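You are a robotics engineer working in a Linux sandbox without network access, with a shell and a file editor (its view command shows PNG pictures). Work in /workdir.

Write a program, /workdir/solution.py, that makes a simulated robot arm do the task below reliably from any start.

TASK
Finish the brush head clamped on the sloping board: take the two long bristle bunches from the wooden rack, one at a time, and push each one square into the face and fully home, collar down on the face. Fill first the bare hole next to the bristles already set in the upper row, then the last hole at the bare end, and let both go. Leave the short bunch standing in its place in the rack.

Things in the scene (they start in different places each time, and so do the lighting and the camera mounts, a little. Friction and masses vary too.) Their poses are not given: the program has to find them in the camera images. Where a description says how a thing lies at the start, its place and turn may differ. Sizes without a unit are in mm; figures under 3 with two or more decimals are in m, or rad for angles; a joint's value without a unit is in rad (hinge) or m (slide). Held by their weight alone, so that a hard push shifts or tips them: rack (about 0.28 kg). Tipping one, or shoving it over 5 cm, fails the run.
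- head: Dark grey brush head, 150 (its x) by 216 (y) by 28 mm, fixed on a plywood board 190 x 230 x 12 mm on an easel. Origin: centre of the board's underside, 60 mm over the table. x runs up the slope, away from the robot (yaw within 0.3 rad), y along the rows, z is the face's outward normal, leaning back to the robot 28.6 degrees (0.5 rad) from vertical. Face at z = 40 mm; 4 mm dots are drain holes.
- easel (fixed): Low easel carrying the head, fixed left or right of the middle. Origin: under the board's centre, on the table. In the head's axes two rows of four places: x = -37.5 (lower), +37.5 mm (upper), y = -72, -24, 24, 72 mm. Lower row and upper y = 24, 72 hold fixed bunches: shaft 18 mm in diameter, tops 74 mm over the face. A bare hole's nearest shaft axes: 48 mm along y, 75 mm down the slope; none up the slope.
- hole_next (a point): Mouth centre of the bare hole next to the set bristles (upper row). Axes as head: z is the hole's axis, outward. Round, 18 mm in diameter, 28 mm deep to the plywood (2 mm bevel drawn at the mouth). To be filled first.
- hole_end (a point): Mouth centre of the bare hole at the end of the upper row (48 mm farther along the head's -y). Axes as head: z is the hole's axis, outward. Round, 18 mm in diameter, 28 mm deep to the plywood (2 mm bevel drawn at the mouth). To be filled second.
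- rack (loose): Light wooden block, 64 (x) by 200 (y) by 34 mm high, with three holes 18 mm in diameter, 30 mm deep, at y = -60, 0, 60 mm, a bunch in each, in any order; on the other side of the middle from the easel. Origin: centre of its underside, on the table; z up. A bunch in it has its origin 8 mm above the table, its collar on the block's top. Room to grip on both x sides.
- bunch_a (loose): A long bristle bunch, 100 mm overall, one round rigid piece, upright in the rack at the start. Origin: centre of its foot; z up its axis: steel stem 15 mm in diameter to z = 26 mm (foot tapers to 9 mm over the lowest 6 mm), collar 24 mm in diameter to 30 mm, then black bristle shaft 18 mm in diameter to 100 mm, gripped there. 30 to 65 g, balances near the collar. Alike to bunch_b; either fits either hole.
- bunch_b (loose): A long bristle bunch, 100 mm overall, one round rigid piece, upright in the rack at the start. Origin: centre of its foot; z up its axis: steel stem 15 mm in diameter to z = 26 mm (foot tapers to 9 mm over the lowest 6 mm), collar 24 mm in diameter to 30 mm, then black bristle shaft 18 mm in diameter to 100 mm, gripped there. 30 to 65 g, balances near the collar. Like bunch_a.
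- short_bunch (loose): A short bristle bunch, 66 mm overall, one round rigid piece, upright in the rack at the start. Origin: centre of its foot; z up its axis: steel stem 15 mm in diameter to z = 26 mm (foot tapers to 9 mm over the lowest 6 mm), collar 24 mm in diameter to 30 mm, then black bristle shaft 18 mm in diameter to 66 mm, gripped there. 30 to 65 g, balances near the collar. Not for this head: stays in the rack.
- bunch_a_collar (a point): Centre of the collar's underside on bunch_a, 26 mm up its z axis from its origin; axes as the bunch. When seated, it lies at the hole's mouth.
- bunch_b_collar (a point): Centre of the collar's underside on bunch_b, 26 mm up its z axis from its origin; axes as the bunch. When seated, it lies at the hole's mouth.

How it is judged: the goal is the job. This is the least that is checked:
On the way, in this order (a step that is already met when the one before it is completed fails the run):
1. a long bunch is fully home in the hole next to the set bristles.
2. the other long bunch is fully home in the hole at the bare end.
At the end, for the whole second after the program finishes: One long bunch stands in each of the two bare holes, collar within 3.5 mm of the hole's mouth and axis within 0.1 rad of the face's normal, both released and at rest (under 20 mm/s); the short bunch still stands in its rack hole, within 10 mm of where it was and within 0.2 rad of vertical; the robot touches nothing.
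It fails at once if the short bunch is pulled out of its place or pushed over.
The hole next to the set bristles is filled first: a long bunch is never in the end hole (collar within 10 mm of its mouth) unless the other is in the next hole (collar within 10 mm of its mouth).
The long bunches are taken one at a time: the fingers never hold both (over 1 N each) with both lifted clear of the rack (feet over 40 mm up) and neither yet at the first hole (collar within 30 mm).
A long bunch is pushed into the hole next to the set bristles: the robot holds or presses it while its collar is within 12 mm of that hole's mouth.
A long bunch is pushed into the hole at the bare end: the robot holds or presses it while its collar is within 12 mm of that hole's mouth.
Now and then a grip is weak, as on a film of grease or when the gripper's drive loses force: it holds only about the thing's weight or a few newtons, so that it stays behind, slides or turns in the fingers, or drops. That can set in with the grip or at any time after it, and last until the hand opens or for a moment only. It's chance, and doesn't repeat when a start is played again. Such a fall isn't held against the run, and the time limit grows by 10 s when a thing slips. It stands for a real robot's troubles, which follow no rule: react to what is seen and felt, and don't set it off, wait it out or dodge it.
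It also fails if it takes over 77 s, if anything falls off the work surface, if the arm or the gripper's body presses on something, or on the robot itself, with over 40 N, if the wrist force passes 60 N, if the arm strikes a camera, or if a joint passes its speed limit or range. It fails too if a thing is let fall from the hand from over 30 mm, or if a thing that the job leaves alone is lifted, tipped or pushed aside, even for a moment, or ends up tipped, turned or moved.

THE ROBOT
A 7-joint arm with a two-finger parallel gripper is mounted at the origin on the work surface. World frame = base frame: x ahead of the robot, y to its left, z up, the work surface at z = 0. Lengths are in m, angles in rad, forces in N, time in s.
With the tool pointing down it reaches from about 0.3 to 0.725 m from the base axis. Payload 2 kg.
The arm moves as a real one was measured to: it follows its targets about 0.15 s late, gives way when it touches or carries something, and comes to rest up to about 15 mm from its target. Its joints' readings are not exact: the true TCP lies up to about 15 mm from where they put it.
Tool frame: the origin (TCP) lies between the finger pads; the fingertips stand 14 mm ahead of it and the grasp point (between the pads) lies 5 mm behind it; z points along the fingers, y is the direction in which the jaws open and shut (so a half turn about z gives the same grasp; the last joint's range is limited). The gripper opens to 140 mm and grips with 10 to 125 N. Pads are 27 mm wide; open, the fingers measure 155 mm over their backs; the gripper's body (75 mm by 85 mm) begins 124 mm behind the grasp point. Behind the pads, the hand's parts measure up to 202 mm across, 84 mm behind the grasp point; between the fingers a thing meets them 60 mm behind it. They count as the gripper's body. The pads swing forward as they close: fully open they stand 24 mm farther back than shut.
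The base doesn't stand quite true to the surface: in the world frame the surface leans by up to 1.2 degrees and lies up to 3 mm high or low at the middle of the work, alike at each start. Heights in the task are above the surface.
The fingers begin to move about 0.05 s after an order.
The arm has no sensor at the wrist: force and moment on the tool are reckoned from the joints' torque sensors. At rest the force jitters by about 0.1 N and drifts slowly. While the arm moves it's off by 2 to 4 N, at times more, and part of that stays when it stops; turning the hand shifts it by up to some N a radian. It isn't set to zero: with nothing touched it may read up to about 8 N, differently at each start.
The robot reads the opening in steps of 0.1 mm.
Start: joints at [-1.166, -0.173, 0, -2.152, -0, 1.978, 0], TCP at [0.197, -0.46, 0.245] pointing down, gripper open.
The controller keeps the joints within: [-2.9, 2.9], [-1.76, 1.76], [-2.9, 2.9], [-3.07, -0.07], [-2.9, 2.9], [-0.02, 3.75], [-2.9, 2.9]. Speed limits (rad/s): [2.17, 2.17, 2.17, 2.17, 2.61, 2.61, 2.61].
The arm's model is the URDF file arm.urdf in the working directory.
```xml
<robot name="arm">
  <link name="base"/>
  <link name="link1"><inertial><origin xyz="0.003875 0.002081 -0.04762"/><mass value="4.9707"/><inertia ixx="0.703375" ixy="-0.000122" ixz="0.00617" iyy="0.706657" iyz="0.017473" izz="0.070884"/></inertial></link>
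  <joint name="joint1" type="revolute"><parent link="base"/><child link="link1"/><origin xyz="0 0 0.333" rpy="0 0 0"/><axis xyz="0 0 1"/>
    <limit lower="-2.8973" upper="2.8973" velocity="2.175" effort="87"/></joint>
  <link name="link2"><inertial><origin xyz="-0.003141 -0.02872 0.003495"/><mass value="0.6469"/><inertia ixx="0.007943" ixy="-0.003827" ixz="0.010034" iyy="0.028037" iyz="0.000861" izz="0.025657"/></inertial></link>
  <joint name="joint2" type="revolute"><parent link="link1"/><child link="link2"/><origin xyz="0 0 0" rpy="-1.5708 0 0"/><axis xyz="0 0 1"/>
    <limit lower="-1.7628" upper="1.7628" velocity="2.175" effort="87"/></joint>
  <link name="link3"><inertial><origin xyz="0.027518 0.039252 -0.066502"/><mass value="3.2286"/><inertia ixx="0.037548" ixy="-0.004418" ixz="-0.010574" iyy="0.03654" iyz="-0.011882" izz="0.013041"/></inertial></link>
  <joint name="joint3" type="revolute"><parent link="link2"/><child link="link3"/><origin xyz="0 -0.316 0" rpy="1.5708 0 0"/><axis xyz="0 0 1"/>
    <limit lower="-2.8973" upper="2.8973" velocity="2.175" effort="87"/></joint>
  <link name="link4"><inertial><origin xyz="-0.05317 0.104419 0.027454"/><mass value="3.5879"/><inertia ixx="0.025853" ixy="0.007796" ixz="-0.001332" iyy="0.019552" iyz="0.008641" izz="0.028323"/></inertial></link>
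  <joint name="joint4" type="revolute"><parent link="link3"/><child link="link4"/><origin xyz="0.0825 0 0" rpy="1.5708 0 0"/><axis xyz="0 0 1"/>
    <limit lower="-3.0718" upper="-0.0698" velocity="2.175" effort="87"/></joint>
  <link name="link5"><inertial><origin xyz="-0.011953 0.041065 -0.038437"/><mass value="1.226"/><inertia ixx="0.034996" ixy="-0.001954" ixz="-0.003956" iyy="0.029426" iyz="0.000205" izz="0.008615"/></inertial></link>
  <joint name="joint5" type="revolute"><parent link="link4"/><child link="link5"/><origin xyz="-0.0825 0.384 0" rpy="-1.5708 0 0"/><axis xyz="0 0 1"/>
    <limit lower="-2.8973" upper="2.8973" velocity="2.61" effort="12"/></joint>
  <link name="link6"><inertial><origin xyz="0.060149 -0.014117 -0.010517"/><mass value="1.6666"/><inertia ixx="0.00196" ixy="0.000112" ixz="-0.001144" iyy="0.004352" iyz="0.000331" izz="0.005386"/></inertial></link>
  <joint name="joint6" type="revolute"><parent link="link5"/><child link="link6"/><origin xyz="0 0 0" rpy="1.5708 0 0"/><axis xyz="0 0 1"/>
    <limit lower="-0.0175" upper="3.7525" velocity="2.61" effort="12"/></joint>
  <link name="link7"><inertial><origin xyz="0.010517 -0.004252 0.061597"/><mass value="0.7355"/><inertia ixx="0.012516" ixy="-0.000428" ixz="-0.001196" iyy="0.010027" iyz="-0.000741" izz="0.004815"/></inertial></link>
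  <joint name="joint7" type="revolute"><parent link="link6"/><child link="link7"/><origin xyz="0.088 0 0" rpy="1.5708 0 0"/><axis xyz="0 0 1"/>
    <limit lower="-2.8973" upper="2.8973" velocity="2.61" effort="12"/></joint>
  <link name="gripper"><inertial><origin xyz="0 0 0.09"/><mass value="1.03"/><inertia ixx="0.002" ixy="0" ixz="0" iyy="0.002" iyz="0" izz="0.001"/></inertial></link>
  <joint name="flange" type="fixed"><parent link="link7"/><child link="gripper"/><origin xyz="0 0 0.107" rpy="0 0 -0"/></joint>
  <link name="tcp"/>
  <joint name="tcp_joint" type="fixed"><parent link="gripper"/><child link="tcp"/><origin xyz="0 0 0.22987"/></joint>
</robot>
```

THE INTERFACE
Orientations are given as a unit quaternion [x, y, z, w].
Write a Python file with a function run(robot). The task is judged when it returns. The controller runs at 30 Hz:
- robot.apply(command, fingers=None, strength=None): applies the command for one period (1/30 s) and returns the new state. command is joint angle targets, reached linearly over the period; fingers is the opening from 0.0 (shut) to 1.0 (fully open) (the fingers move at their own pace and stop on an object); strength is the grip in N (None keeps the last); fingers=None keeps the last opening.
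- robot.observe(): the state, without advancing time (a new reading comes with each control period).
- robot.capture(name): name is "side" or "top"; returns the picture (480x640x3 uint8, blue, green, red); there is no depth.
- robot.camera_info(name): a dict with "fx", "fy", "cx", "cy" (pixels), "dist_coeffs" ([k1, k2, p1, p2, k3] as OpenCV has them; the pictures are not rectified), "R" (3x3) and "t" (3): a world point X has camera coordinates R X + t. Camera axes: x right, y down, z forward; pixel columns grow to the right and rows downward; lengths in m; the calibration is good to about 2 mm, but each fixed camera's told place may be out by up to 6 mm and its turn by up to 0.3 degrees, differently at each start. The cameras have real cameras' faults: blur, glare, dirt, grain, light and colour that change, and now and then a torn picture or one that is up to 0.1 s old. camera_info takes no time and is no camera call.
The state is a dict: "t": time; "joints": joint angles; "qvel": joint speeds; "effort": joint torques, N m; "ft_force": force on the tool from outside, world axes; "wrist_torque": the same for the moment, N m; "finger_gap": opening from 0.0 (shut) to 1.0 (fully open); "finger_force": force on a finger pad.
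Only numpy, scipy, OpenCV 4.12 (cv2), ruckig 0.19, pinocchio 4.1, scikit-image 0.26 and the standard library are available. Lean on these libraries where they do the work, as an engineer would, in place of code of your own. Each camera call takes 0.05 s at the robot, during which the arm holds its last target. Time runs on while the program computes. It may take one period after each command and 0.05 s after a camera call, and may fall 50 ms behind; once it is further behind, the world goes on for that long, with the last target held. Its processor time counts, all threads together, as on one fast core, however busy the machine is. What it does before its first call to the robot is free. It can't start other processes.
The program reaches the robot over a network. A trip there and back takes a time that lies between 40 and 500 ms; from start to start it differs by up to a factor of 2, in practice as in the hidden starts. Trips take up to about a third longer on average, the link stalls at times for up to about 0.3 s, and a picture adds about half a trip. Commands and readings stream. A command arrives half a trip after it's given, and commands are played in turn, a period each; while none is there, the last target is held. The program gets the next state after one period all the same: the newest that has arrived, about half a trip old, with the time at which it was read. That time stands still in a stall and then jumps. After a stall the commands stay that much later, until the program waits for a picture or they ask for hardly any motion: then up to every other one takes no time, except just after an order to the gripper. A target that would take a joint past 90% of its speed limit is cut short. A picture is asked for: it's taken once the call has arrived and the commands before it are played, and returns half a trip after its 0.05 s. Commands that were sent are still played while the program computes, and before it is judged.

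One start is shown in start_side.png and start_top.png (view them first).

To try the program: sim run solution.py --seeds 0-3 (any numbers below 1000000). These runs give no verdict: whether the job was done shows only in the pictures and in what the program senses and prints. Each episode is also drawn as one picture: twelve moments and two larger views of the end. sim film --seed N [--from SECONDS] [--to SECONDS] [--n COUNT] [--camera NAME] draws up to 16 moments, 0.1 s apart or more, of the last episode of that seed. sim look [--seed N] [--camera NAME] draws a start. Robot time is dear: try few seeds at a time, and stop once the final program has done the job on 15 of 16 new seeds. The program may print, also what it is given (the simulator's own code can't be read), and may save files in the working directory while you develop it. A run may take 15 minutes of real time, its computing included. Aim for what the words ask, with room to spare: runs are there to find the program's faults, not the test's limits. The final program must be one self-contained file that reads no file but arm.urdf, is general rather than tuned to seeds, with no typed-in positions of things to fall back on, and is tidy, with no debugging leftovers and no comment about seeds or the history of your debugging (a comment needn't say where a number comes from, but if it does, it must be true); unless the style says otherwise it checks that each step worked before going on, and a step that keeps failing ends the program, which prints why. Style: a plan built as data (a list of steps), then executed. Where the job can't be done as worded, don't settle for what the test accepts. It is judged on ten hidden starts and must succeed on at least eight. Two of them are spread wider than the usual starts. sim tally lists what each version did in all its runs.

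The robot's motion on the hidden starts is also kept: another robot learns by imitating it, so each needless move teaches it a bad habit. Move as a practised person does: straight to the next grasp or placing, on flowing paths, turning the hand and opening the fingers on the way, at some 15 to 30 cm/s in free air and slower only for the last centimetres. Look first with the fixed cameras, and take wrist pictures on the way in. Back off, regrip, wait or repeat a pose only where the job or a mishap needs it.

View /workdir/start_side.png

View /workdir/start_top.png

```bash
cd /workdir; ls -la; sim --help; sim run --help; sim look --help; sim film --help; nproc; python3 -V
```

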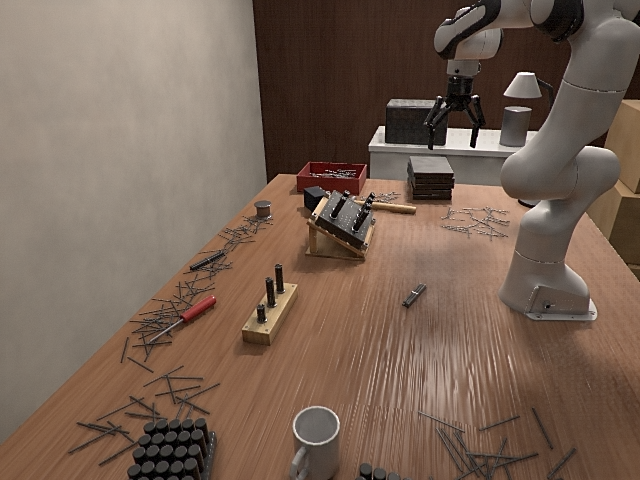

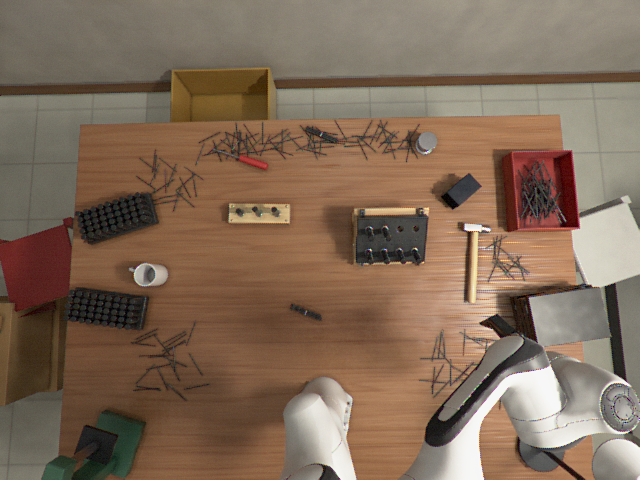

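```text
total 912
drwxr-xr-x  3 agent agent   4096 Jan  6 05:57 .
drwxr-xr-x 23 root  root    4096 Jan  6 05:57 ..
-rw-r--r--  1 agent agent   3564 Jan  1  1970 arm.urdf
drwxr-xr-x  2 agent agent   4096 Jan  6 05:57 pics
-rw-r--r--  1 agent agent 439588 Jan  1  1970 start_side.png
-rw-r--r--  1 agent agent 474102 Jan  1  1970 start_top.png
usage: sim [-h] {run,look,film,tally} ...

positional arguments:
  {run,look,film,tally}

options:
  -h, --help            show this help message and exit
usage: sim run [-h] [--seeds SEEDS] [--film] program

positional arguments:
  program

options:
  -h, --help     show this help message and exit
  --seeds SEEDS
  --film
usage: sim look [-h] [--seed SEED] [--camera CAMERA]

options:
  -h, --help       show this help message and exit
  --seed SEED
  --camera CAMERA
usage: sim film [-h] [--seed SEED] [--from START] [--to STOP] [--n N]
                [--camera CAMERA]

options:
  -h, --help       show this help message and exit
  --seed SEED
  --from START
  --to STOP
  --n N
  --camera CAMERA
4
Python 3.13.15
```

```bash
cd /workdir; ls pics; cat arm.urdf | head -5; for s in 0 1 2; do sim look --seed $s; done; sim look --seed 0 --camera top; ls -la pics; sim tally
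python3 -c "
import cv2,numpy as np
a=cv2.imread('start_top.png');b=cv2.imread('start_side.png')
A=cv2.resize(a[180:290,210:450],None,fx=5,fy=5,interpolation=cv2.INTER_CUBIC)
B=cv2.resize(b[175:355,200:440],None,fx=5,fy=5,interpolation=cv2.INTER_CUBIC)
cv2.imwrite('/tmp/z.png',np.vstack([A,B]))"
```

View /tmp/z.png

```text
<robot name="arm">
  <link name="base"/>
  <link name="link1"><inertial><origin xyz="0.003875 0.002081 -0.04762"/><mass value="4.9707"/><inertia ixx="0.703375" ixy="-0.000122" ixz="0.00617" iyy="0.706657" iyz="0.017473" izz="0.070884"/></inertial></link>
  <joint name="joint1" type="revolute"><parent link="base"/><child link="link1"/><origin xyz="0 0 0.333" rpy="0 0 0"/><axis xyz="0 0 1"/>
    <limit lower="-2.8973" upper="2.8973" velocity="2.175" effort="87"/></joint>
picture: /workdir/pics/look_1.png
picture: /workdir/pics/look_2.png
picture: /workdir/pics/look_3.png
picture: /workdir/pics/look_4.png
total 1660
drwxr-xr-x 2 agent agent   4096 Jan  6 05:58 .
drwxr-xr-x 3 agent agent   4096 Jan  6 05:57 ..
-rw-r--r-- 1 agent agent 421239 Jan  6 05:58 look_1.png
-rw-r--r-- 1 agent agent 400818 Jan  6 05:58 look_2.png
-rw-r--r-- 1 agent agent 417215 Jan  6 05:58 look_3.png
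-rw-r--r-- 1 agent agent 446617 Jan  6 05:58 look_4.png
no runs yet
```

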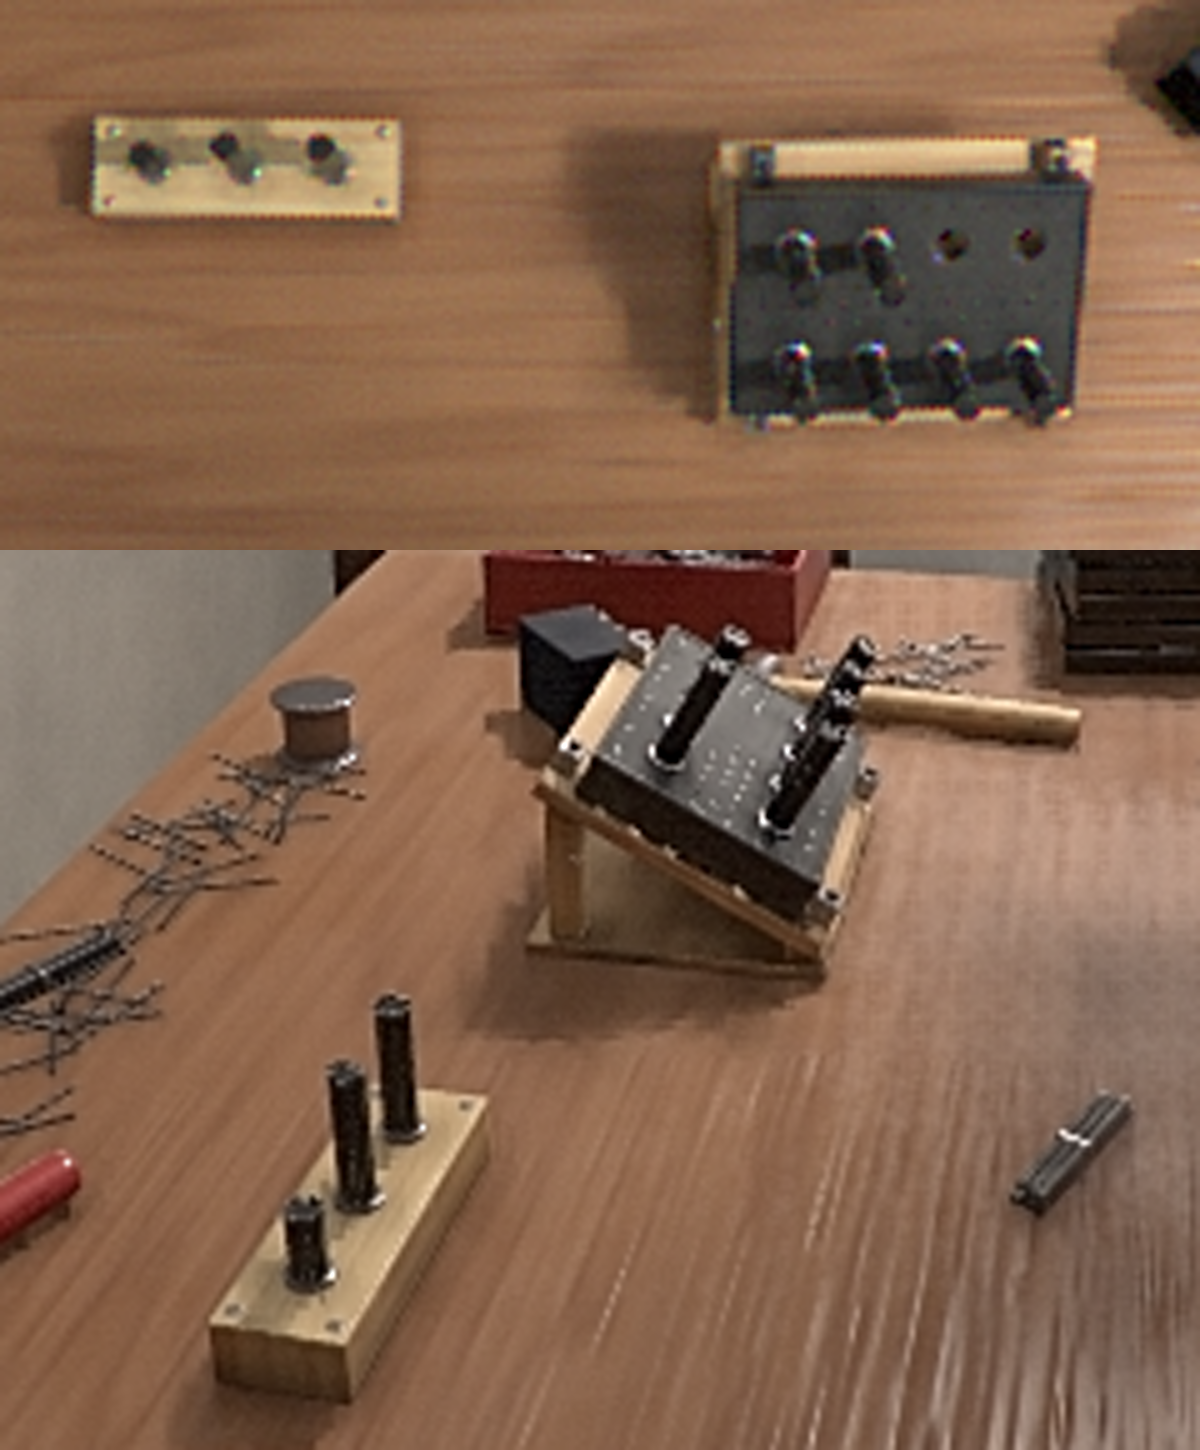

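```bash
cd /workdir; mkdir -p data; cat > probe0.py <<'E'
import numpy as np, pickle, time, os
def run(robot):
    s=robot.observe(); print(s)
    d={'info':{n:robot.camera_info(n) for n in('top','side')},'img':{'top':[],'side':[]}}
    print(d['info'])
    for k in range(2):
        for n in('top','side'):
            d['img'][n].append(robot.capture(n)); print(n,robot.observe()['t'])
    i=len([f for f in os.listdir('data') if f.startswith('s0_')])
    pickle.dump(d,open(f'data/s0_{i}_{os.getpid()}_{int(d["img"]["top"][0].sum())}.pkl','wb'))
E
time sim run probe0.py --seeds 0-1; ls data
```

View /workdir/pics/look_2.png

View /workdir/pics/look_3.png

```text
seed 0: ran (1.81 s)
  peaks (forces smoothed over 0.04 s; joint_speed as a share of its limit): {'wrist_N': 0.05, 'joint_speed': 0.0}
  printed:
    {'t': 0.0, 'joints': array([-1.16600156e+00, -1.72627468e-01,  4.34436794e-05, -2.15156277e+00,
           -1.07770008e-08,  1.97837946e+00,  3.21990754e-06]), 'qvel': array([-0.00258389, -0.0017478 , -0.00210594,  0.00010539,  0.00130854,
            0.00374483,  0.00022782]), 'effort': array([ -1.17628906, -26.90960831,  -1.41471498,  24.75994725,
             0.34228372,   2.8024286 ,   0.08697875]), 'ft_force': array([ 1.45015141,  0.96686458, -1.50337809]), 'wrist_torque': array([ 0.14996225, -0.17348031,  0.03270581]), 'finger_force': 0.0, 'finger_gap': 0.9996785714285713}
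    {'top': {'fx': 366.35, 'fy': 366.46, 'cx': 321.98, 'cy': 233.03, 'dist_coeffs': array([-0.0326 ,  0.03686, -0.00016, -0.00024, -0.01284]), 'R': array([[-0.00739775, -0.99994593,  0.00730819],
           [-0.99025891,  0.0063095 , -0.13909521],
           [ 0.13904157, -0.00826599, -0.99025205]]), 't': array([-0.00575406,  0.54047225,  1.15814651])}, 'side': {'fx': 432.1133333333333, 'fy': 431.56666666666666, 'cx': 324.15333333333336, 'cy': 239.78666666666666, 'dist_coeffs': array([-0.0562 ,  0.06441,  0.0006 ,  0.00081, -0.02084]), 'R': array([[-0.97191261, -0.23529075,  0.00491231],
           [-0.10831055,  0.42867096, -0.89694483],
           [ 0.20893706, -0.87228405, -0.44211518]]), 't': array([0.51732916, 0.14018485, 1.06887435])}}
    top 0.1
    side 0.225
    top 0.3583
    side 0.475
seed 1: ran (1.96 s)
  peaks (forces smoothed over 0.04 s; joint_speed as a share of its limit): {'wrist_N': 0.05, 'joint_speed': 0.0}
  printed:
    {'t': 0.0, 'joints': array([-1.16599947e+00, -1.72625548e-01,  4.05231582e-05, -2.15156485e+00,
            5.80803346e-07,  1.97838500e+00, -9.19393795e-07]), 'qvel': array([-0.00222664, -0.00084053,  0.00255504,  0.00221884,  0.00161521,
            0.00189044,  0.00092773]), 'effort': array([ 3.73308559e-01, -2.65872527e+01,  1.44200236e-01,  2.37608302e+01,
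            7.17845312e-01,  2.38387808e+00, -2.56270015e-03]), 'ft_force': array([-0.35892849, -2.21960807, -0.42268414]), 'wrist_torque': array([-0.01858135,  0.00327798, -0.04893642]), 'finger_force': 0.0, 'finger_gap': 0.9996785714285713}
    {'top': {'fx': 366.35, 'fy': 366.46, 'cx': 321.98, 'cy': 233.03, 'dist_coeffs': array([-0.0326 ,  0.03686, -0.00016, -0.00024, -0.01284]), 'R': array([[-0.02000657, -0.99979831,  0.00175206],
           [-0.98876883,  0.0195262 , -0.14817193],
           [ 0.14810783, -0.0046968 , -0.98896007]]), 't': array([0.01604591, 0.53626484, 1.17638238])}, 'side': {'fx': 432.1133333333333, 'fy': 431.56666666666666, 'cx': 324.15333333333336, 'cy': 239.78666666666666, 'dist_coeffs': array([-0.0562 ,  0.06441,  0.0006 ,  0.00081, -0.02084]), 'R': array([[-0.97652326, -0.21293693, -0.0325605 ],
           [-0.0675052 ,  0.44604468, -0.89246131],
           [ 0.20456141, -0.86931123, -0.44994735]]), 't': array([0.52170525, 0.114542  , 1.09097866])}}
    top 0.125
    side 0.2833
    top 0.4667
    side 0.6083
2 run
s0_0_1179_115287845.pkl
s0_1_1180_138348972.pkl

real	0m10.514s
user	0m0.058s
sys	0m0.008s
```

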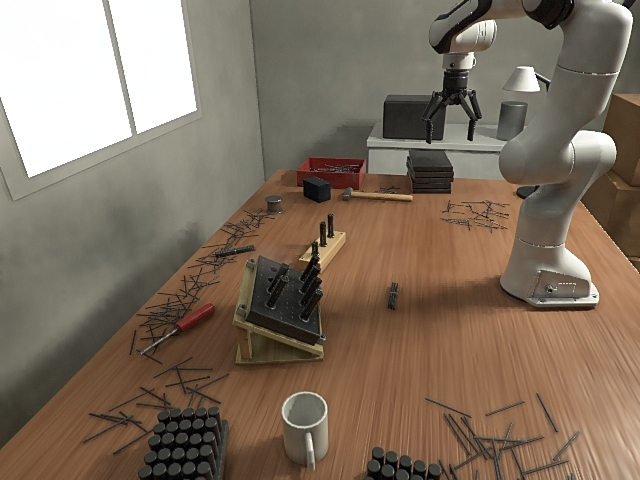

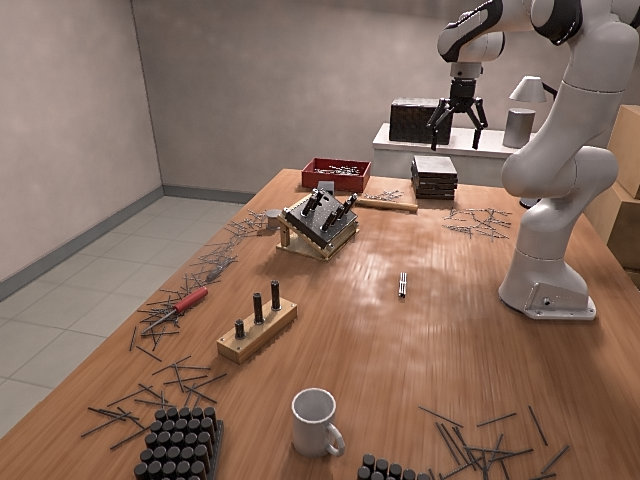

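```bash
cd /workdir; sed -i '/print/d' probe0.py; cat > probe0.py <<'E'
import numpy as np, pickle, time, os
def run(robot):
    d={'info':{n:robot.camera_info(n) for n in('top','side')},'img':{'top':[],'side':[]}}
    for k in range(2):
        for n in('top','side'):
            d['img'][n].append(robot.capture(n))
    f=f'data/s0_x_{int(d["img"]["top"][0].sum())}.pkl'
    pickle.dump(d,open(f,'wb')); print(f, robot.observe()['t'])
E
sim run probe0.py --seeds 2-17 > /tmp/o.txt; cat /tmp/o.txt | grep -v peaks | head -60
python3 - <<'E'
import re,os,glob
t=open('/tmp/o.txt').read()
for s,f in re.findall(r'seed (\d+):.*?(data/\S+)',t,re.S): os.rename(f,f'data/start{s}.pkl')
os.rename(glob.glob('data/s0_0_*')[0],'data/start0.pkl');os.rename(glob.glob('data/s0_1_*')[0],'data/start1.pkl')
import pickle,cv2,numpy as np
T=[];S=[]
for s in range(18):
    d=pickle.load(open(f'data/start{s}.pkl','rb'))
    T.append(cv2.resize(d['img']['top'][0][150:320,170:480],None,fx=1.6,fy=1.6,interpolation=cv2.INTER_CUBIC))
    S.append(cv2.resize(d['img']['side'][0][170:400,180:430],None,fx=1.3,fy=1.3,interpolation=cv2.INTER_CUBIC))
cv2.imwrite('/tmp/T.png',np.vstack([np.hstack(T[i:i+3]) for i in range(0,18,3)]))
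cv2.imwrite('/tmp/S.png',np.vstack([np.hstack(S[i:i+6]) for i in range(0,18,6)]))
E
```

View /tmp/T.png

View /tmp/S.png

```text
seed 2: ran (1.85 s)
  printed:
    data/s0_x_104978746.pkl 0.5167
seed 3: ran (1.78 s)
  printed:
    data/s0_x_114787487.pkl 0.4583
seed 4: ran (1.91 s)
  printed:
    data/s0_x_104234479.pkl 0.575
seed 5: ran (2.14 s)
  printed:
    data/s0_x_145699806.pkl 0.8083
seed 6: ran (1.82 s)
  printed:
    data/s0_x_99090551.pkl 0.5
seed 7: ran (1.91 s)
  printed:
    data/s0_x_111185229.pkl 0.575
seed 8: ran (1.86 s)
  printed:
    data/s0_x_85437682.pkl 0.5333
seed 9: ran (1.93 s)
  printed:
    data/s0_x_166068983.pkl 0.6
seed 10: ran (1.9 s)
  printed:
    data/s0_x_114974027.pkl 0.5667
seed 11: ran (1.77 s)
  printed:
    data/s0_x_163881685.pkl 0.45
seed 12: ran (1.88 s)
  printed:
    data/s0_x_125672297.pkl 0.5583
seed 13: ran (1.82 s)
  printed:
    data/s0_x_106305170.pkl 0.4917
seed 14: ran (1.84 s)
  printed:
    data/s0_x_125912078.pkl 0.5083
seed 15: ran (1.88 s)
  printed:
    data/s0_x_114245879.pkl 0.55
seed 16: ran (1.81 s)
  printed:
    data/s0_x_124886153.pkl 0.4833
seed 17: ran (1.76 s)
  printed:
    data/s0_x_122779436.pkl 0.4417
16 run
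```

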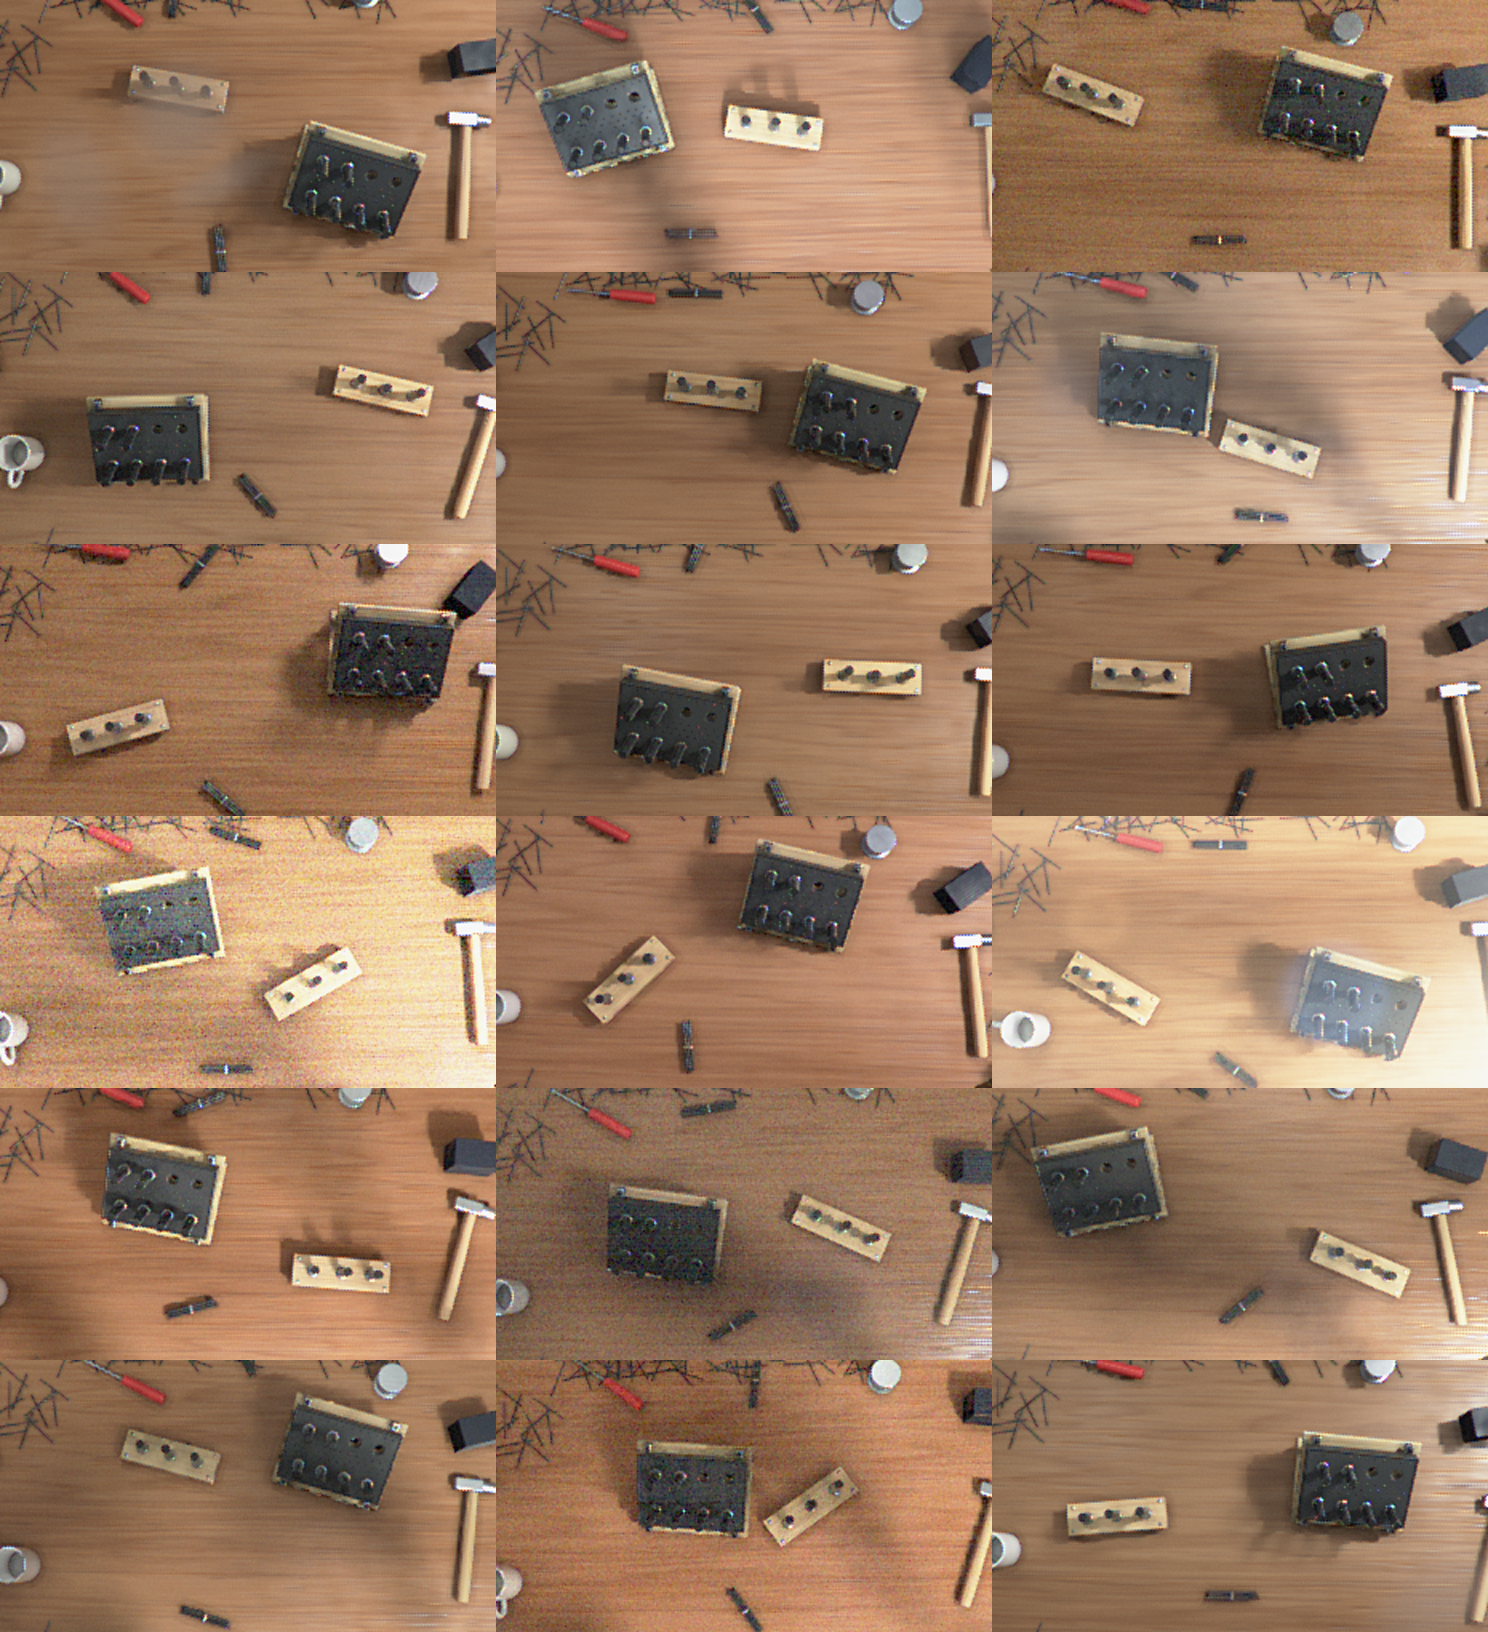

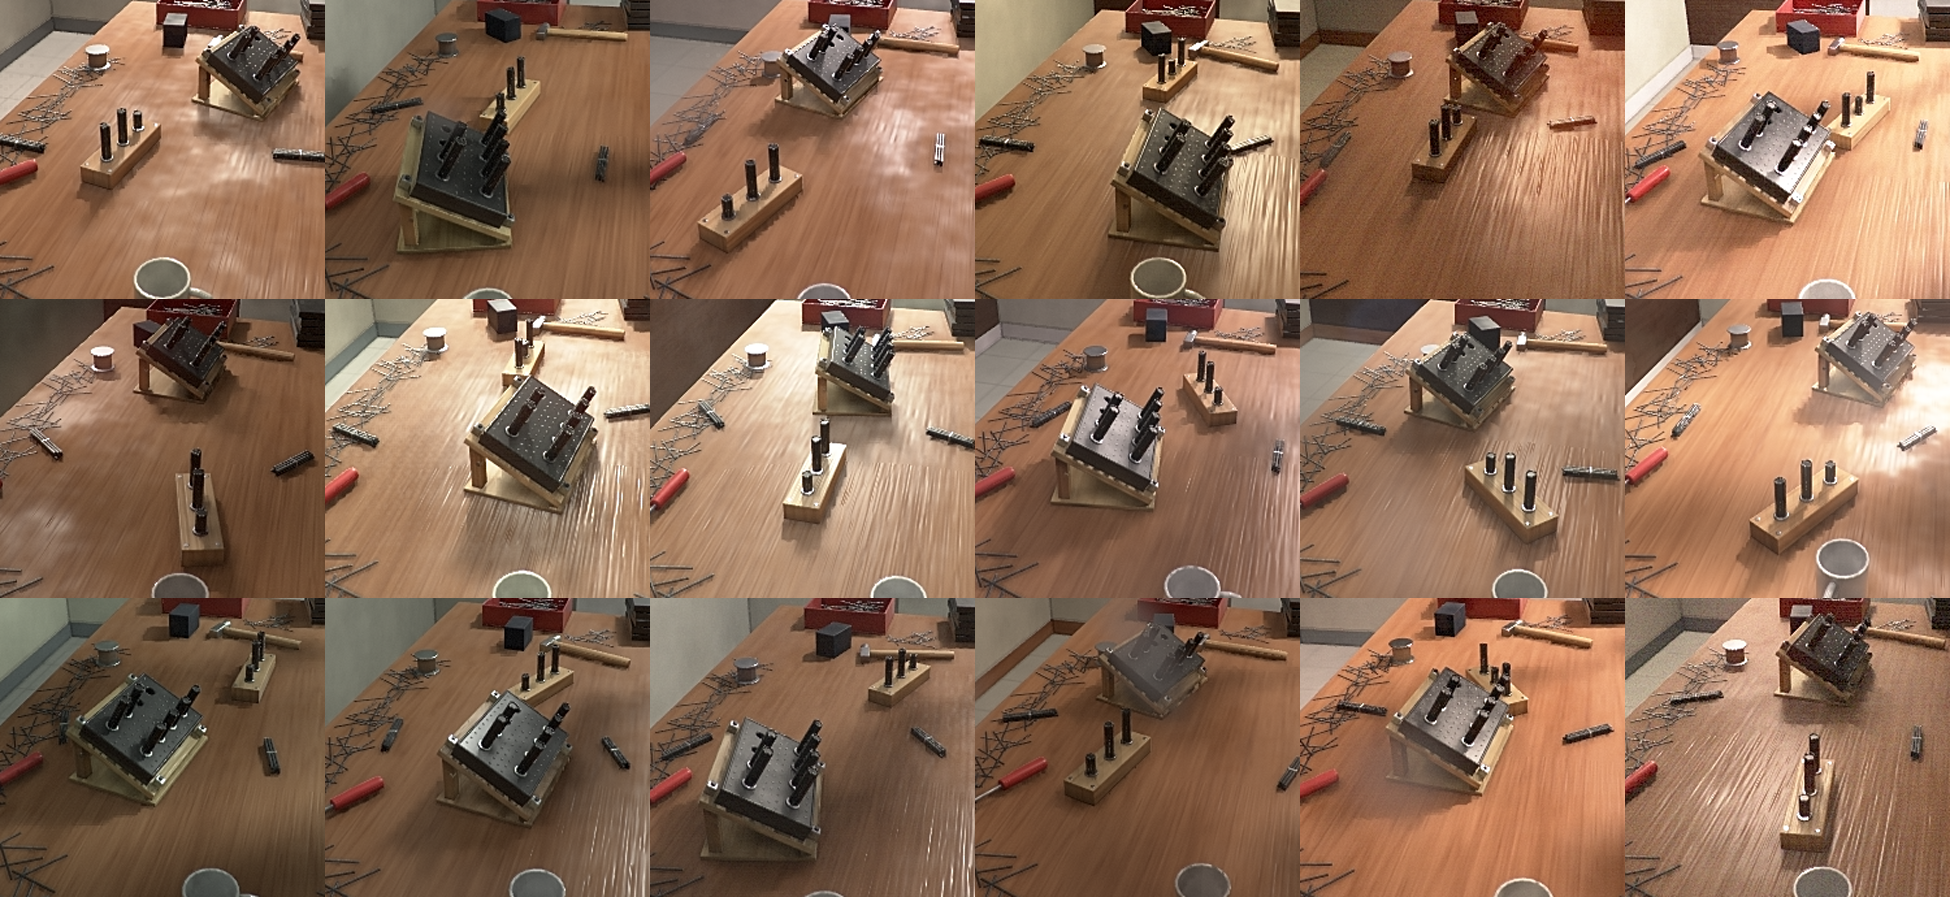

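```bash
cd /workdir; cat > /tmp/zoom.py <<'E'
import pickle,cv2,numpy as np
def crop(s,n,x,y,w,h,f):
    d=pickle.load(open(f'data/start{s}.pkl','rb'))
    im=np.mean(d['img'][n],0)
    im=(255*(im/255)**0.7).astype(np.uint8)
    return cv2.resize(im[y:y+h,x:x+w],None,fx=f,fy=f,interpolation=cv2.INTER_CUBIC)
cv2.imwrite('/tmp/z.png',np.vstack([np.hstack([crop(3,'side',235,240,125,125,6),crop(9,'side',200,240,125,125,6)]),np.hstack([crop(3,'top',210,205,100,100,7.5),crop(17,'top',340,175,100,100,7.5)])]))
E
python3 /tmp/zoom.py
```

View /tmp/z.png

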